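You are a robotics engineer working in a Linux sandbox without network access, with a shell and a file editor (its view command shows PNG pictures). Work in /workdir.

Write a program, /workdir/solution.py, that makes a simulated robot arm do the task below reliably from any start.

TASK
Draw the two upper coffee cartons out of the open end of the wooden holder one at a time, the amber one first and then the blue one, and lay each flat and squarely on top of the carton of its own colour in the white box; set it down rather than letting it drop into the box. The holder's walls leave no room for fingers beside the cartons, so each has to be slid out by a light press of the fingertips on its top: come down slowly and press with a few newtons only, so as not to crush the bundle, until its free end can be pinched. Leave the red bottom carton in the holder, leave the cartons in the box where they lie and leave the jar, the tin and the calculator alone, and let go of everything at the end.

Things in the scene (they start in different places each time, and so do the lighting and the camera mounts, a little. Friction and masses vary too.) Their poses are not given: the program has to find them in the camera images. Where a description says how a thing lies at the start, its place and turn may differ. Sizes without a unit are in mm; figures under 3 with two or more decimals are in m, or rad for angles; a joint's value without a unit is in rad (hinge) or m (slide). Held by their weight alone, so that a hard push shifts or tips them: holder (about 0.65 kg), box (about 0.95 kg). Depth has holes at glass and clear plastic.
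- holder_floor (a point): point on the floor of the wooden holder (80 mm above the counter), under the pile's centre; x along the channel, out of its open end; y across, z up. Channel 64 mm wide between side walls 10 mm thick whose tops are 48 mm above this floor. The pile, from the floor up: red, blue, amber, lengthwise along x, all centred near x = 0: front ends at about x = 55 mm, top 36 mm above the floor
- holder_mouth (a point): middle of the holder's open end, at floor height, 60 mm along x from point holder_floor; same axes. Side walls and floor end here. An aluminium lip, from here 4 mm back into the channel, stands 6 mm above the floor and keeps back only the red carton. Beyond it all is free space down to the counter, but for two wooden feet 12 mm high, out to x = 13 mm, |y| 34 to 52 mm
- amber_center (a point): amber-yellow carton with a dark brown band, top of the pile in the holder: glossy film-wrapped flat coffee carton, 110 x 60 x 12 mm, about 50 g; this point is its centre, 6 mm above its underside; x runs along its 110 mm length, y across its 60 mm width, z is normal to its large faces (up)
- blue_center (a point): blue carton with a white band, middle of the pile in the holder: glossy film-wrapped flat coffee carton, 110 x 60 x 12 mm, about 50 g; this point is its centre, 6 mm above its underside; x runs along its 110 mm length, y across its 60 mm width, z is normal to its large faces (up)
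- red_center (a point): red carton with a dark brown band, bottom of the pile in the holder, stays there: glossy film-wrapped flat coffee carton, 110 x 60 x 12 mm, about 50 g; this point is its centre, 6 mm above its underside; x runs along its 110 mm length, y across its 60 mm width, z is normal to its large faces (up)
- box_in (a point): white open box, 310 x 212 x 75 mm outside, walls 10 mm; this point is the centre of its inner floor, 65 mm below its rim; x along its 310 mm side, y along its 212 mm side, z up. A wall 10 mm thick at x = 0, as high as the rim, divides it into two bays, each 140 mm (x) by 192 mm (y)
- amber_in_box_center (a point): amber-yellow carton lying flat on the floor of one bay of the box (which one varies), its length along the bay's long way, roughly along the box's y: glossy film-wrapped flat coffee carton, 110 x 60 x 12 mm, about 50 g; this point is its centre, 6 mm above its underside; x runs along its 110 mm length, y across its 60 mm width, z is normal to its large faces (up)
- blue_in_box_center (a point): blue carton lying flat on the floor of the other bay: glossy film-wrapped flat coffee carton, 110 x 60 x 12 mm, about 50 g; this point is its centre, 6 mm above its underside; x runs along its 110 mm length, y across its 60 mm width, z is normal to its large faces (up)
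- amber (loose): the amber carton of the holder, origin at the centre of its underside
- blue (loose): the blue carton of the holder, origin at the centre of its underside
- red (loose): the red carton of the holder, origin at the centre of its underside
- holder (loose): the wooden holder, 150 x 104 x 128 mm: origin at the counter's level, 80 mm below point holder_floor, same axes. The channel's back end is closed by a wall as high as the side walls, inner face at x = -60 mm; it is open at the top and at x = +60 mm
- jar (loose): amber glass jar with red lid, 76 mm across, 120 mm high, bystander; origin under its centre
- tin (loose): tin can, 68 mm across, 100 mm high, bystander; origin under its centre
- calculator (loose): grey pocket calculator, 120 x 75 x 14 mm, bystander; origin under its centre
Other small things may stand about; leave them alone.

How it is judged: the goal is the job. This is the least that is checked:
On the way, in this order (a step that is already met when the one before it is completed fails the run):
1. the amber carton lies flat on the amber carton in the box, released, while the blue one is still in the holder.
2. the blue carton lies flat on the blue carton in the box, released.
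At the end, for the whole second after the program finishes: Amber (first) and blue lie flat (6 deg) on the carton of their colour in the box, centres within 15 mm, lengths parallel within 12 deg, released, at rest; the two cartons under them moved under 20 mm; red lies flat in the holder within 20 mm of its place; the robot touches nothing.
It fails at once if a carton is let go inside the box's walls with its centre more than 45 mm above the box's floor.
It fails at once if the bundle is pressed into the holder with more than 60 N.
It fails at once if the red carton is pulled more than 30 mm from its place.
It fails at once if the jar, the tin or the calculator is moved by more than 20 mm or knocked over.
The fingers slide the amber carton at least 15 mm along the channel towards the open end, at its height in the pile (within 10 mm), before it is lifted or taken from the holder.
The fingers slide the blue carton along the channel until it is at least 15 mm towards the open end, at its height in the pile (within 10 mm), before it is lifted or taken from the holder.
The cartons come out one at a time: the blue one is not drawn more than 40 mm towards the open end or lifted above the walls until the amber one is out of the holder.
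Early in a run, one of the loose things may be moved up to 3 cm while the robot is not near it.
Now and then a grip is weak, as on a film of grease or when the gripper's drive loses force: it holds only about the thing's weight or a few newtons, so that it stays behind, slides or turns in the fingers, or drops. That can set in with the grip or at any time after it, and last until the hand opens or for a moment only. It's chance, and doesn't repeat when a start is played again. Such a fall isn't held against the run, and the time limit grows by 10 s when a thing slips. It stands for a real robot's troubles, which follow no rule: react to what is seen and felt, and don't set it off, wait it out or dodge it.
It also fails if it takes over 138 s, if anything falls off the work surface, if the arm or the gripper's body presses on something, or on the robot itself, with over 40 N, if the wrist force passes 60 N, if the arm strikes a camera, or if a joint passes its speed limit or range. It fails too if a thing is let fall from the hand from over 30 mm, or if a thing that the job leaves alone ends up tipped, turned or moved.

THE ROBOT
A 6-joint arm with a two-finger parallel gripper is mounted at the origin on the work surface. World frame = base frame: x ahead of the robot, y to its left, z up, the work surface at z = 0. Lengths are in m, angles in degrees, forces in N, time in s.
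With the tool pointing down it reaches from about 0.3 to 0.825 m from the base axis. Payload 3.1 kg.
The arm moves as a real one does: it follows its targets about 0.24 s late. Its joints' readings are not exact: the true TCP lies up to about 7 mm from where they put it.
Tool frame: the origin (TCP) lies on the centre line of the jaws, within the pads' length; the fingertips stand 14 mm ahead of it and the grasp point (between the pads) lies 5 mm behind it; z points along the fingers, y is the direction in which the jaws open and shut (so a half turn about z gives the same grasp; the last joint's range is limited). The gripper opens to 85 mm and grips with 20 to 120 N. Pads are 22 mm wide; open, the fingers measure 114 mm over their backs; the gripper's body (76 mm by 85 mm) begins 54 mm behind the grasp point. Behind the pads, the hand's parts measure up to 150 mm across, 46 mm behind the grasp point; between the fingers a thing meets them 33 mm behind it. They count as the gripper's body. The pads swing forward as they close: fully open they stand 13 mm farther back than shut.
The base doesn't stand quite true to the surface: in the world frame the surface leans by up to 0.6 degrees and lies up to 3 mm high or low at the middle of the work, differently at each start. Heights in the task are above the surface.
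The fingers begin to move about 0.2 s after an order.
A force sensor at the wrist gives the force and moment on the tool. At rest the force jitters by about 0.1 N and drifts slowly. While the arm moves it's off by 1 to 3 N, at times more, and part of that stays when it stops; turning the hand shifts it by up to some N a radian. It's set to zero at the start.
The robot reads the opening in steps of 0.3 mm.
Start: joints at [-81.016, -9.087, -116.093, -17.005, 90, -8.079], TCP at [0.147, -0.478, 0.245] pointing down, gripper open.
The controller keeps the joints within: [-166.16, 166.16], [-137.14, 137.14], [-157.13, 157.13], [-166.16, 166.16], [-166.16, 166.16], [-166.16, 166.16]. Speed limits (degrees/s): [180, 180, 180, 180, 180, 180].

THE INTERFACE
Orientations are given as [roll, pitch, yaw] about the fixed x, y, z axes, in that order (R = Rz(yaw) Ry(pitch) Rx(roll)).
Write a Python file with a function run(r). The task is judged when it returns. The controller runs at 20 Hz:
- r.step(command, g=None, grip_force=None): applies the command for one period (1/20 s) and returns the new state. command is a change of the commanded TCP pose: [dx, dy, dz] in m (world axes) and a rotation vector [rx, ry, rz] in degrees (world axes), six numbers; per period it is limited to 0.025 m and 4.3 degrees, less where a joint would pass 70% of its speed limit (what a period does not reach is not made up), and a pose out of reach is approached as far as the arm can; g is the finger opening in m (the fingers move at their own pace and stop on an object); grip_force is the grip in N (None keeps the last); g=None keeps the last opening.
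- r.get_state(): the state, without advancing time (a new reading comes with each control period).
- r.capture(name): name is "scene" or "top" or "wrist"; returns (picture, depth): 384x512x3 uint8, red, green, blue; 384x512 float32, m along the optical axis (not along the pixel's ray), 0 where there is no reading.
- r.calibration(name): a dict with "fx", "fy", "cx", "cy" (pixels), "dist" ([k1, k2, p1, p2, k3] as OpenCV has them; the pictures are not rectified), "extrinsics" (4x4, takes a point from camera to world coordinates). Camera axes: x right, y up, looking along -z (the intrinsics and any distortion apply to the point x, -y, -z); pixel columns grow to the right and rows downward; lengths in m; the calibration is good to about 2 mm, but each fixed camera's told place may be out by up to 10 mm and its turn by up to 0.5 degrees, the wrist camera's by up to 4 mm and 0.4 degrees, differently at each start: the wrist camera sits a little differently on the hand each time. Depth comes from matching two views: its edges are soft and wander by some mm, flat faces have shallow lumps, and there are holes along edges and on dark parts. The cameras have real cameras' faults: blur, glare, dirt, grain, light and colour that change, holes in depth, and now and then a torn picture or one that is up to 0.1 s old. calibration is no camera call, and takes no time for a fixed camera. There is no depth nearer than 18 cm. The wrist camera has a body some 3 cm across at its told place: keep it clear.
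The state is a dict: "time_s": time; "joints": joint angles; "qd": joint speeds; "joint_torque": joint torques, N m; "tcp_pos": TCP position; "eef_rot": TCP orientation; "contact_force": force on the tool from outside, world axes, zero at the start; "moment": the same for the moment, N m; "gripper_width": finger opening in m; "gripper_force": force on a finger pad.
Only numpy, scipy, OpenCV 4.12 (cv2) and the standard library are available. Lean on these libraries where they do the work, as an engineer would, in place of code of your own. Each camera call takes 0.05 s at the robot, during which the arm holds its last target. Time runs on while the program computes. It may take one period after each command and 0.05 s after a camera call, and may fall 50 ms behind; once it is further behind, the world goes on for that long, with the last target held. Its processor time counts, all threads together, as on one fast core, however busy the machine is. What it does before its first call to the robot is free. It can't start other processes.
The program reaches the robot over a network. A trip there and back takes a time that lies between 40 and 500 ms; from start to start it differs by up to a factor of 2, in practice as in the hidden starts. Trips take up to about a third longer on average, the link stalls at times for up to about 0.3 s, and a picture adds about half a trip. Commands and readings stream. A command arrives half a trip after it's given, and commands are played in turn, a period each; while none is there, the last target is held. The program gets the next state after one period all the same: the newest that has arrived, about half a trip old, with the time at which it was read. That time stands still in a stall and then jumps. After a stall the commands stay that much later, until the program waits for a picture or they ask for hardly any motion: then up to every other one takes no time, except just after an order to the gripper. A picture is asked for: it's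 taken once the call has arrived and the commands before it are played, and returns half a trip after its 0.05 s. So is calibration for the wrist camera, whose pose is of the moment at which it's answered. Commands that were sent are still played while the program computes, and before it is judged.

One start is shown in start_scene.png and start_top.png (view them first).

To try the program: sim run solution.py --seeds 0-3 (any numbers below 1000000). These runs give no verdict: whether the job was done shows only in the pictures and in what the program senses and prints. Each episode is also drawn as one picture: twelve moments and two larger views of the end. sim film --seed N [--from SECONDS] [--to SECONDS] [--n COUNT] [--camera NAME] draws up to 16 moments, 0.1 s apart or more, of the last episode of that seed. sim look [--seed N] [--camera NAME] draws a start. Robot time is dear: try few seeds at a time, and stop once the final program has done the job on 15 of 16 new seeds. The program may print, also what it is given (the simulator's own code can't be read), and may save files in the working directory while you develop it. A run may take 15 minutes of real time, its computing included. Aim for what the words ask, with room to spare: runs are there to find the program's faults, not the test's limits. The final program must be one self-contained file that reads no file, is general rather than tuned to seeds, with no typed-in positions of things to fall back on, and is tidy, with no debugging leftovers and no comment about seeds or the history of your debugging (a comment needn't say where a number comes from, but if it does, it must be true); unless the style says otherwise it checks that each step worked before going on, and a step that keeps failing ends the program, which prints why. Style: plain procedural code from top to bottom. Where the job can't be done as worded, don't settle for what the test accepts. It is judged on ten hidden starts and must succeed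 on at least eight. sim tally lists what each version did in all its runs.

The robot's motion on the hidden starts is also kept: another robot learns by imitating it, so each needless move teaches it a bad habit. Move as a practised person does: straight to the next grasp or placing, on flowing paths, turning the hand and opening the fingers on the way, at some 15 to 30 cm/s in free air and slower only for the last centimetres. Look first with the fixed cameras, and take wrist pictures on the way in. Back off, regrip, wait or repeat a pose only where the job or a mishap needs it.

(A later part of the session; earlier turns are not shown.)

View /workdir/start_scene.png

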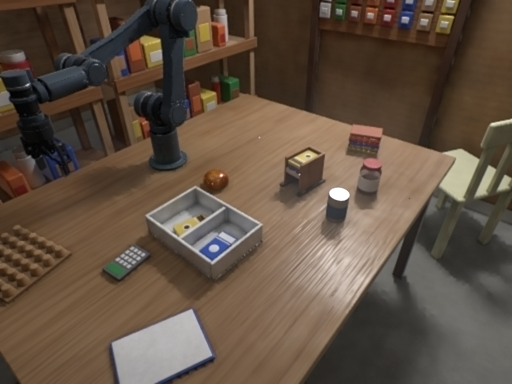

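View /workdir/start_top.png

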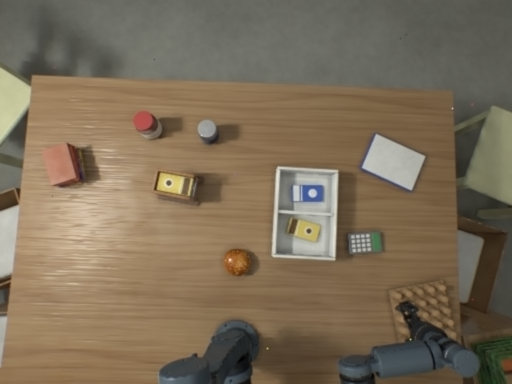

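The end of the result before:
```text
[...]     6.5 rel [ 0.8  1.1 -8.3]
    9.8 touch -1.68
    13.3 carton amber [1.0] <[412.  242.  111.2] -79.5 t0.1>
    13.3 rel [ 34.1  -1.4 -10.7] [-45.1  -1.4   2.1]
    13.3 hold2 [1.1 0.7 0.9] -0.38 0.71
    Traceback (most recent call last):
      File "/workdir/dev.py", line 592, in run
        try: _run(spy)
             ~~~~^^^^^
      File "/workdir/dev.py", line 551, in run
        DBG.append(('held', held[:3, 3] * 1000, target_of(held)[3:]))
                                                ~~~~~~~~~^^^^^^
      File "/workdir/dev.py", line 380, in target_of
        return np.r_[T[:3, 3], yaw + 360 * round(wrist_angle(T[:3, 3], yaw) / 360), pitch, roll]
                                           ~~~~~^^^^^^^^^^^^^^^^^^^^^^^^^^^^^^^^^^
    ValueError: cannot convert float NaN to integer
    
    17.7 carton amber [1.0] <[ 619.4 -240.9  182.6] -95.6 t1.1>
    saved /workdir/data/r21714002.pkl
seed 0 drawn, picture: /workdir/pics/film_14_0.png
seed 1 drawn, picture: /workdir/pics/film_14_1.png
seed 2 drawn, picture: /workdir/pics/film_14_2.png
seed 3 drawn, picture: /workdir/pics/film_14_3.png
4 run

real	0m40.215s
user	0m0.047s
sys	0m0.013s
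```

```bash
cd /workdir; cat > lg.py <<'E'
import pickle,numpy as np,sys
np.set_printoptions(precision=1,suppress=True,linewidth=200)
log,pics,cal=pickle.load(open(sys.argv[1],'rb'));a,b,k=float(sys.argv[2]),float(sys.argv[3]),int(sys.argv[4])
p=np.array([.1467,-.478,.2453])
for i,(c,g,s) in enumerate(log):
    p=p+c[:3]
    if a<=s['time_s']<=b and i%k==0: print('%.2f'%s['time_s'],p*1000,s['tcp_pos']*1000,s['eef_rot'],s['contact_force'],g,'%.1f %.1f'%(s['gripper_width']*1000,s['gripper_force']),'q6 %.0f'%s['joints'][5])
print([(n,round(s['time_s'],2),round(abs(s['qd']).max(),1)) for n,im,d,s in pics])
E
python3 lg.py data/r21713740.pkl 6.5 17 2;python3 lg.py data/r21714002.pkl 9 13 2
```

```text
6.55 [549.9 259.3 202.1] [550.  258.6 202.4] [179.9   0.   94. ] [-2.5  4.6  0.1] 0.0 0.0 0.0 q6 -75
6.65 [549.8 261.1 200.7] [550.1 258.8 202.3] [180.   0.  94.] [-2.5  4.3 -0. ] 0.0 0.0 0.0 q6 -75
6.73 [549.4 267.1 196.2] [550.1 258.9 202.3] [180.    0.   94.1] [-2.6  4.2  0.1] 0.0 0.0 0.0 q6 -75
6.84 [548.8 277.3 188.6] [550.1 258.9 202.2] [180.    0.   94.1] [-2.6  4.5 -0.1] 0.0 0.0 0.0 q6 -75
6.95 [548.  289.2 179.8] [550.1 259.1 202.1] [180.    0.   94.1] [-2.8  4.4  0.1] 0.0 0.0 0.0 q6 -75
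7.04 [547.3 300.7 170.9] [549.7 259.9 201.2] [-179.9    0.1   94.2] [-2.2  4.4  0.2] 0.0 0.0 0.0 q6 -75
7.13 [546.7 309.8 162.6] [548.9 262.3 198.4] [-179.7    0.1   94.4] [-3.   5.   0.7] 0.0 0.0 0.0 q6 -75
7.23 [546.4 314.5 155.5] [548.9 267.2 194.8] [-179.8    0.1   94.5] [-2.7  3.5 -0.7] 0.0 0.0 0.0 q6 -75
7.35 [546.3 315.7 149.2] [549.2 275.9 188.7] [-179.9    0.    94.8] [-3.9  3.7  0.7] 0.0 0.0 0.0 q6 -75
7.45 [546.3 315.7 143.2] [548.9 285.4 181.1] [-179.9    0.    95.1] [-2.   4.3  1.5] 0.0 0.0 0.0 q6 -74
7.52 [546.3 315.7 137.7] [548.3 292.6 175.7] [-179.9    0.    95.4] [-2.9  4.3  0.4] 0.0 0.0 0.0 q6 -74
7.65 [546.3 315.7 133.8] [546.6 305.9 165.2] [-179.9    0.    96.1] [-3.1  3.5  0.3] 0.0 0.0 0.0 q6 -73
7.75 [546.3 315.7 132.2] [546.1 312.3 158.5] [-180.    -0.    96.4] [-3.2  3.5  0.7] 0.0 0.0 0.0 q6 -73
7.85 [546.3 315.7 131.9] [547.6 315.2 153.8] [179.8  -0.1  96.4] [-3.5  5.2 -0.2] 0.0 0.0 0.0 q6 -73
7.93 [546.3 315.7 131.4] [548.9 316.3 150.3] [179.6  -0.2  96.4] [-2.6  3.8  1.1] 0.0 0.0 0.0 q6 -73
8.05 [546.3 315.7 130.9] [547.8 316.3 142.2] [179.8  -0.1  96.4] [-3.4  5.1 -0.9] 0.0 0.0 0.0 q6 -73
8.15 [546.3 315.7 130.4] [547.3 316.1 137.5] [179.9  -0.1  96.4] [-2.3  3.9  0. ] 0.0 0.0 0.0 q6 -73
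8.24 [546.3 315.7 129.9] [546.9 316.  134.9] [179.9  -0.1  96.4] [-2.9  4.7 -0.3] 0.0 0.0 0.0 q6 -73
8.35 [546.3 315.7 129.4] [546.7 316.  133.3] [180.   -0.1  96.4] [-2.9  4.4  0.1] 0.0 0.0 0.0 q6 -73
8.43 [546.3 315.7 128.9] [546.6 316.  132.4] [180.   -0.   96.4] [-2.7  4.5  0.1] 0.0 0.0 0.0 q6 -73
8.53 [546.3 315.7 128.4] [546.5 315.9 131.6] [180.   -0.   96.4] [-2.9  4.4  0.1] 0.0 0.0 0.0 q6 -73
8.65 [546.3 315.7 127.9] [546.4 315.9 130.8] [180.   -0.   96.4] [-2.9  4.5  0.1] 0.0 0.0 0.0 q6 -73
8.73 [546.3 315.7 127.4] [546.4 315.9 130.3] [180.   -0.   96.4] [-2.6  4.3 -0. ] 0.0 0.0 0.0 q6 -73
8.85 [546.3 315.7 126.9] [546.3 315.9 129.6] [-180.    -0.    96.4] [-2.6  4.2  0.2] 0.0 0.0 0.0 q6 -73
8.92 [546.3 315.7 126.4] [546.3 315.9 129.3] [-180.    -0.    96.4] [-3.1  4.5  0. ] 0.0 0.0 0.0 q6 -73
9.05 [546.3 315.7 125.9] [546.3 315.9 128.6] [-180.    -0.    96.4] [-2.5  4.4 -0.1] 0.0 0.0 0.0 q6 -73
9.15 [546.3 315.7 125.4] [546.3 315.9 128.1] [-180.    -0.    96.4] [-2.6  4.4  0.3] 0.0 0.0 0.0 q6 -73
9.23 [546.3 315.7 124.9] [546.3 315.9 127.7] [-180.    -0.    96.4] [-2.6  4.4  0.3] 0.0 0.0 0.0 q6 -73
9.35 [546.3 315.7 124.4] [546.3 315.8 127.1] [-180.    -0.    96.4] [-2.8  4.3  0.2] 0.0 0.0 0.0 q6 -73
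9.45 [546.3 315.7 123.9] [546.3 315.8 126.6] [-180.     0.    96.4] [-2.8  4.6  0.1] 0.0 0.0 0.0 q6 -73
9.53 [546.3 315.7 123.4] [546.4 315.8 126.2] [180.    0.   96.4] [-2.8  4.4  0.1] 0.0 0.0 0.0 q6 -73
9.65 [546.3 315.7 124.8] [546.5 315.8 125.8] [180.   -0.   96.4] [-2.9  4.1  1.2] 0.0 0.0 0.5 q6 -73
9.72 [546.3 315.7 124.8] [546.7 315.9 125.8] [179.9  -0.   96.4] [-3.3  3.9  2.8] 0.0 0.0 1.3 q6 -73
9.84 [546.4 314.9 124.8] [546.9 316.  125.7] [179.9  -0.   96.4] [-4.   3.7  5.5] 0.0 0.0 2.6 q6 -73
9.95 [546.7 312.6 124.8] [547.2 316.1 125.7] [179.8  -0.1  96.4] [-4.6  3.5  7.1] 0.0 0.0 3.5 q6 -73
10.05 [547.1 308.9 124.8] [547.3 316.2 125.7] [179.8  -0.1  96.4] [-4.5  3.6  7.4] 0.0 0.0 3.6 q6 -73
10.13 [547.6 304.2 124.8] [547.3 316.1 125.7] [179.8  -0.1  96.4] [-4.6  3.5  7.3] 0.0 0.0 3.6 q6 -73
10.24 [548.2 298.8 124.9] [547.3 316.2 125.7] [179.8  -0.1  96.4] [-4.5  3.5  7.3] 0.0 0.0 3.6 q6 -73
10.35 [548.9 293.1 124.9] [547.2 316.1 125.7] [179.8  -0.1  96.4] [-2.4  4.5  8.5] 0.0 0.0 4.1 q6 -73
10.45 [549.5 287.7 125. ] [547.1 316.  125.7] [179.7  -0.1  96.4] [-1.8  7.4 12.4] 0.0 -0.0 6.0 q6 -73
10.54 [550.  283.  125.2] [547.1 314.4 125.6] [179.7  -0.2  96.5] [-3.1  8.1 13.1] 0.0 -0.0 6.7 q6 -73
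10.65 [550.4 279.3 125.3] [547.5 310.3 125.7] [179.7  -0.1  96.6] [-2.8  8.1 13.1] 0.0 -0.0 6.7 q6 -73
10.74 [550.7 277.  125.4] [548.  305.8 125.7] [179.7  -0.1  96.6] [-3.   8.4 13.1] 0.0 -0.0 6.7 q6 -74
10.85 [550.8 276.2 125.5] [548.7 300.2 125.7] [179.7  -0.1  96.6] [-3.6  8.9 13.9] 0.0 -0.0 6.6 q6 -74
10.95 [550.8 276.2 125.8] [549.3 295.  125.7] [179.7  -0.1  96.6] [-2.6  8.6 13.8] 0.0 -0.0 6.5 q6 -75
11.05 [550.8 275.7 128. ] [549.8 290.2 125.7] [179.8  -0.1  96.6] [-3.6  7.9 13.5] 0.0 -0.0 6.4 q6 -75
11.14 [551.1 272.7 133.3] [550.2 286.7 125.7] [179.8  -0.1  96.6] [-2.8  8.  12.3] 0.0 -0.0 6.3 q6 -76
11.23 [551.9 266.1 139.5] [550.5 284.1 125.7] [179.8  -0.1  96.5] [-2.9  8.  12.6] 0.0 -0.0 6.2 q6 -76
11.35 [552.9 256.8 143. ] [550.6 282.3 125.7] [179.8  -0.1  96.5] [-2.6  8.  11.6] 0.078 -0.0 5.8 q6 -76
11.44 [554.  246.9 143.8] [550.6 281.3 125.8] [179.8  -0.1  96.5] [-2.7  6.5  7.9] 0.078 -0.0 4.1 q6 -76
11.55 [555.1 237.2 143.7] [550.  278.9 125.8] [-180.    -0.    96.5] [-2.5  4.8  1.8] 0.078 -0.0 0.7 q6 -76
11.64 [556.  229.1 142.6] [549.5 274.7 128. ] [-179.7    0.1   96.5] [-3.2  3.9 -0.6] 0.078 0.0 0.0 q6 -77
11.74 [556.5 224.7 139.4] [551.2 268.3 134.7] [-179.9    0.    96.5] [-2.3  3.9  0.7] 0.078 0.0 0.0 q6 -77
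11.85 [556.6 223.6 134.2] [552.8 259.  139.6] [-180.     0.    96.4] [-3.5  4.5  1.3] 0.078 13.4 0.0 q6 -78
11.93 [556.6 223.9 128.3] [553.8 251.2 141.6] [180.    0.   96.4] [-2.1  4.1  1. ] 0.078 25.7 0.0 q6 -79
12.05 [556.6 224.3 122.3] [554.9 240.4 142.5] [-180.     0.    96.3] [-1.7  4.2  0.1] 0.078 43.1 0.0 q6 -80
12.15 [556.5 224.6 116.7] [554.9 232.6 140.8] [-179.7    0.    96.3] [-2.6  4.4 -0.4] 0.078 58.1 0.0 q6 -80
12.23 [556.5 224.9 112.7] [555.5 227.8 138.8] [-179.8    0.    96.3] [-3.   5.  -0.1] 0.078 69.9 0.0 q6 -81
12.35 [556.5 225.  111. ] [557.7 223.8 138. ] [179.7  -0.   96.2] [-2.   4.2  0.5] 0.078 78.1 0.0 q6 -81
12.45 [556.5 225.  110.7] [558.  222.2 132.5] [179.8  -0.   96.1] [-2.5  4.3  0.5] 0.078 78.1 0.0 q6 -81
12.53 [556.5 225.  110.7] [557.7 222.2 127. ] [179.9  -0.   96.1] [-3.   4.2  0.7] 0.078 78.1 0.0 q6 -81
12.65 [556.5 225.  110.7] [557.6 222.1 119.9] [180.   -0.   96.1] [-2.5  4.5  0.6] 0.078 78.1 0.0 q6 -81
13.23 [556.5 225.  110.7] [556.6 224.9 110.9] [180.    0.   96.4] [-2.5  4.3  0.2] 0.045 78.1 0.0 q6 -81
13.32 [556.5 225.  110.7] [556.5 225.  110.8] [180.    0.   96.4] [-2.6  4.4  0.1] 0.045 78.1 0.0 q6 -81
13.43 [556.5 225.  110.7] [556.5 225.  110.8] [180.    0.   96.4] [-2.6  4.3  0. ] 0.045 78.1 0.0 q6 -81
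13.53 [556.5 225.  110.7] [556.5 225.  110.8] [180.    0.   96.4] [-2.6  4.4  0.1] 0.045 78.1 0.0 q6 -81
13.62 [556.5 225.  110.7] [556.5 225.  110.8] [180.    0.   96.4] [-2.5  4.3  0.2] 0.045 76.7 0.0 q6 -81
13.72 [556.5 225.  110.7] [556.5 225.  110.7] [-180.     0.    96.4] [-3.5  4.2  0.8] 0.045 64.2 0.4 q6 -81
13.83 [556.5 224.9 110.7] [556.8 225.1 111.1] [179.9   0.   96.6] [-2.4  3.9  3.4] 0.045 58.7 44.3 q6 -81
13.92 [556.6 224.  110.9] [556.8 225.1 111.2] [179.9  -0.   96.6] [-3.4  4.1  3. ] 0.045 58.7 44.2 q6 -81
14.03 [557.  220.9 111.5] [556.8 225.1 111.1] [179.9   0.   96.5] [-3.7  3.5  3.2] 0.045 58.7 44.2 q6 -81
14.13 [557.7 214.4 112.2] [556.8 225.1 111.2] [179.9   0.   96.5] [-4.   3.7  3.3] 0.045 58.7 44.3 q6 -81
14.23 [558.7 204.9 112.7] [556.8 225.1 111.2] [179.9   0.   96.5] [-4.   3.6  3.4] 0.045 58.7 44.3 q6 -81
14.33 [560.  193.6 113. ] [556.8 225.1 111.2] [179.9   0.   96.5] [-4.   3.5  3.3] 0.045 58.7 44.3 q6 -81
14.43 [561.4 181.7 113.2] [556.7 225.  111.1] [179.9  -0.   96.4] [-1.5  4.7  4.1] 0.045 58.7 44.2 q6 -81
14.52 [562.7 169.7 113.3] [556.4 224.5 110.7] [180.   -0.   96.6] [-1.5  5.7  7.9] 0.045 58.7 44.6 q6 -81
14.62 [564.  157.9 113.7] [555.8 221.5 110.6] [-180.    -0.    96.7] [-2.4  7.7  7.7] 0.045 58.7 44.6 q6 -82
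14.73 [565.2 146.9 116.1] [556.7 212.  110.1] [-179.8   -0.    96.6] [-2.9  6.5  5.9] 0.045 58.7 44.4 q6 -83
14.82 [566.3 137.8 123.2] [557.5 202.4 109.8] [-179.7   -0.    96.5] [-1.7  5.2  4.2] 0.045 58.7 44.2 q6 -83
14.93 [567.1 130.3 134.6] [558.9 190.  109.8] [-179.7    0.    96.5] [-1.7  4.6  1.4] 0.045 58.7 43.9 q6 -85
15.03 [567.3 120.5 146.4] [560.4 176.4 110.1] [-179.6    0.    96.5] [-2.5  3.4  0.1] 0.045 58.7 43.9 q6 -86
15.12 [566.4 103.4 154.4] [562.3 163.4 111.6] [-179.7    0.    96.4] [-2.9  3.9 -1.5] 0.045 58.7 43.8 q6 -87
15.22 [564.4  79.  158.6] [565.3 151.8 116.8] [179.9   0.   96.3] [-2.6  4.2 -1.4] 0.045 58.7 43.8 q6 -88
15.33 [562.   51.4 161.2] [565.8 140.4 123. ] [-180.     0.    96.2] [-2.3  3.9 -1.3] 0.045 58.7 43.8 q6 -89
15.43 [559.5  23.6 163.7] [564.6 131.  129.9] [-179.7    0.    96.2] [-3.8  3.8 -0.2] 0.045 58.7 43.8 q6 -90
15.53 [557.   -4.1 166.2] [564.9 121.6 140. ] [-179.8   -0.    96.3] [-3.   5.4 -0.3] 0.045 58.7 43.8 q6 -91
15.63 [554.5 -31.9 168.6] [565.9 105.2 149.7] [-180.    0.   96.] [-3.6  4.3 -1.2] 0.045 58.7 43.8 q6 -92
15.73 [552.1 -59.7 171.1] [567.8  83.6 159.3] [179.5   0.   95.4] [-2.6  5.9 -1.2] 0.045 58.7 43.8 q6 -94
15.83 [549.6 -87.5 173.6] [566.1  58.8 163.2] [179.5   0.1  94.8] [-2.2  3.7 -1.3] 0.045 58.7 43.8 q6 -96
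15.93 [ 547.1 -115.   176.1] [564.   34.1 166.1] [179.6   0.1  94.1] [-2.1  5.1  0.2] 0.045 58.7 43.8 q6 -98
16.02 [ 545.  -139.   178.2] [562.2  12.5 168.3] [179.6   0.1  93.6] [-2.6  4.3 -0.9] 0.045 58.7 43.8 q6 -99
16.13 [ 543.6 -153.7  179.5] [559.5 -18.9 171.3] [179.6   0.1  92.7] [-4.6  3.8 -1.6] 0.045 58.7 43.8 q6 -102
16.23 [ 543.2 -158.6  180. ] [556.8 -46.3 173.5] [179.6   0.1  92. ] [-2.8  5.8 -1. ] 0.045 58.7 43.8 q6 -104
16.32 [ 543.2 -159.1  180. ] [553.1 -68.9 173.4] [179.8   0.1  91.4] [-1.3  5.3  0. ] 0.045 58.7 43.8 q6 -106
16.43 [ 543.2 -159.1  180. ] [548.5 -99.9 174.3] [-179.9   -0.    90.5] [-2.4  4.9 -0.9] 0.045 58.7 43.8 q6 -108
16.52 [ 543.2 -159.1  180. ] [ 546.3 -123.5  178.3] [179.8   0.1  89.7] [-3.3  3.8 -1.9] 0.045 58.7 43.8 q6 -110
[('wrist', 0.62, np.float64(0.1)), ('top', 1.1, np.float64(0.2)), ('wrist', 3.83, np.float64(1.1)), ('wrist', 6.5, np.float64(0.7)), ('wrist', 13.13, np.float64(0.5)), ('wrist', 17.02, np.float64(0.6))]
9.04 [404.7 286.8 124.6] [404.8 286.9 127.3] [180.    0.  100.9] [-1.1 -0.7 -0.2] 0.0 0.0 0.0 q6 -74
9.15 [404.7 286.8 124.1] [404.8 286.9 126.7] [180.   -0.  100.9] [-1.  -1.1 -0.1] 0.0 0.0 0.0 q6 -74
9.25 [404.7 286.8 123.6] [404.8 286.9 126.2] [180.   -0.  100.9] [-1.3 -1.   0. ] 0.0 0.0 0.0 q6 -74
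9.35 [404.7 286.8 123.1] [404.8 286.8 125.7] [180.   -0.  100.9] [-1.4 -1.  -0.1] 0.0 0.0 0.0 q6 -74
9.45 [404.7 286.8 122.6] [404.8 286.9 125.2] [180.   -0.  100.9] [-1.4 -1.3  0.1] 0.0 0.0 0.0 q6 -74
9.54 [404.7 286.8 122.1] [404.8 286.8 124.7] [180.   -0.  100.9] [-1.2 -1.2 -0. ] 0.0 0.0 0.0 q6 -74
9.64 [404.7 286.8 121.6] [404.8 286.8 124.2] [180.   -0.  100.9] [-1.3 -0.9 -0. ] 0.0 0.0 0.0 q6 -74
9.73 [404.7 286.8 121.1] [404.8 286.9 123.9] [180.   -0.  100.9] [-1.3 -1.4  0.7] 0.0 -0.0 0.2 q6 -74
9.84 [404.7 286.8 122.9] [405.1 287.  123.9] [179.9  -0.  100.9] [-2.4 -1.9  3.9] 0.0 -0.0 2.0 q6 -74
9.94 [404.7 286.8 122.9] [405.4 287.2 123.8] [179.8  -0.  100.9] [-3.2 -2.4  6.7] 0.0 -0.0 3.3 q6 -74
10.02 [404.9 286.1 122.9] [405.6 287.3 123.8] [179.8  -0.1 100.9] [-3.6 -2.2  7.7] 0.0 -0.0 4.0 q6 -74
10.15 [405.3 283.8 122.9] [406.  287.5 123.8] [179.7  -0.1 100.9] [-4.2 -2.7 10.2] 0.0 -0.0 5.2 q6 -74
10.22 [406.  280.3 122.9] [406.1 287.5 123.8] [179.7  -0.1 100.9] [-3.9 -2.7 10.3] 0.0 -0.0 5.1 q6 -74
10.35 [406.9 275.7 122.9] [406.1 287.5 123.8] [179.7  -0.1 100.9] [-4.1 -2.7 10.1] 0.0 -0.0 5.1 q6 -74
10.45 [407.9 270.5 123. ] [406.1 287.5 123.8] [179.7  -0.1 100.9] [-4.  -2.7 10.1] 0.0 -0.0 5.1 q6 -74
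10.53 [408.9 265.1 123.1] [406.1 287.5 123.8] [179.7  -0.1 100.9] [-4.1 -2.6 10.1] 0.0 -0.0 5.1 q6 -74
10.62 [409.9 259.9 123.2] [405.9 287.4 123.8] [179.7  -0.2 100.9] [0.9 0.3 8.7] 0.0 0.0 4.7 q6 -74
10.72 [410.8 255.3 123.4] [405.4 286.6 123.8] [179.8  -0.4 101.1] [1.4 1.2 8.7] 0.0 0.0 4.7 q6 -74
10.84 [411.5 251.8 123.5] [404.3 284.7 123.8] [179.8  -0.5 101.4] [-2.3  3.4  9.7] 0.0 -0.0 5.2 q6 -75
10.94 [411.9 249.5 123.6] [405.2 280.1 123.8] [179.8  -0.5 101.4] [-2.1  2.2  9.8] 0.0 -0.0 5.0 q6 -75
11.03 [412.  248.8 123.7] [406.1 275.9 123.8] [179.8  -0.4 101.4] [-2.2  2.1  9.6] 0.0 -0.0 4.8 q6 -76
11.13 [412.  248.8 124. ] [407.2 270.4 123.8] [179.8  -0.4 101.4] [-1.6  2.   8.1] 0.0 -0.0 4.4 q6 -76
11.25 [412.1 248.3 126.2] [408.3 265.2 123.9] [179.8  -0.4 101.4] [-2.1  2.   8. ] 0.0 -0.0 4.1 q6 -77
11.34 [412.7 245.4 131.5] [409.  261.9 123.8] [179.8  -0.4 101.4] [-1.8  1.2  7.5] 0.0 -0.0 3.8 q6 -77
11.45 [414.  238.8 137.6] [409.5 259.2 123.9] [179.8  -0.4 101.4] [-2.2  1.2  6.7] 0.0 -0.0 3.5 q6 -78
11.54 [415.7 229.6 141.1] [409.7 257.9 123.9] [179.8  -0.4 101.4] [-1.4  1.2  6.3] 0.078 -0.0 3.3 q6 -78
11.64 [417.6 219.8 141.9] [409.5 256.6 123.9] [179.9  -0.4 101.4] [-0.5  0.1  3.2] 0.078 -0.0 1.7 q6 -78
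11.73 [419.4 210.2 141.8] [408.8 253.6 124.3] [-179.8   -0.3  101.3] [-1.1 -0.6 -1.4] 0.078 0.0 0.0 q6 -78
11.84 [421.  202.2 140.7] [409.9 247.7 128.5] [-179.7   -0.2  101.2] [-1.1 -0.3 -1.1] 0.078 0.0 0.0 q6 -79
11.94 [421.8 197.9 137.4] [412.1 240.5 133.6] [-179.8   -0.1  101. ] [-0.5 -0.  -0.3] 0.078 0.0 0.0 q6 -79
12.05 [422.  196.9 132.3] [415.8 231.5 139.2] [179.9  -0.1 100.9] [-1.  -1.2 -0.4] 0.078 14.5 0.0 q6 -80
12.14 [421.9 197.2 126.3] [418.  223.  141.3] [179.9  -0.1 100.9] [-0.5 -1.1  0.8] 0.078 28.4 0.0 q6 -81
12.24 [421.9 197.5 120.3] [419.5 213.8 141.4] [179.9  -0.  100.8] [-1.3 -1.1  0.9] 0.078 43.1 0.0 q6 -82
12.35 [421.8 197.8 114.8] [420.2 205.4 139.4] [-179.9   -0.   100.8] [-0.8 -1.   0.2] 0.078 59.2 0.0 q6 -83
12.45 [421.8 198.1 110.8] [421.2 199.7 137.1] [-179.9   -0.   100.7] [-0.8 -1.4 -0.6] 0.078 73.4 0.0 q6 -84
12.53 [421.7 198.2 109.1] [422.9 197.2 135.6] [179.8  -0.  100.5] [-1.1 -1.8  0.9] 0.078 78.1 0.0 q6 -84
12.62 [421.7 198.2 108.8] [423.4 195.1 130. ] [179.9   0.  100.4] [-0.8 -1.9 -0.2] 0.078 78.1 0.0 q6 -84
12.75 [421.7 198.2 108.8] [423.2 194.8 122.4] [179.9   0.2 100.5] [-0.8 -1.5 -0.4] 0.078 78.1 0.0 q6 -84
12.82 [421.7 198.2 108.8] [423.1 194.8 118.2] [180.    0.2 100.5] [-1.3 -1.4 -0.6] 0.078 78.1 0.0 q6 -84
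[('wrist', 0.59, np.float64(0.1)), ('top', 1.03, np.float64(0.1)), ('wrist', 3.6, np.float64(1.0)), ('wrist', 6.55, np.float64(0.7)), ('wrist', 13.32, np.float64(0.5)), ('wrist', 17.69, np.float64(1.8))]
```

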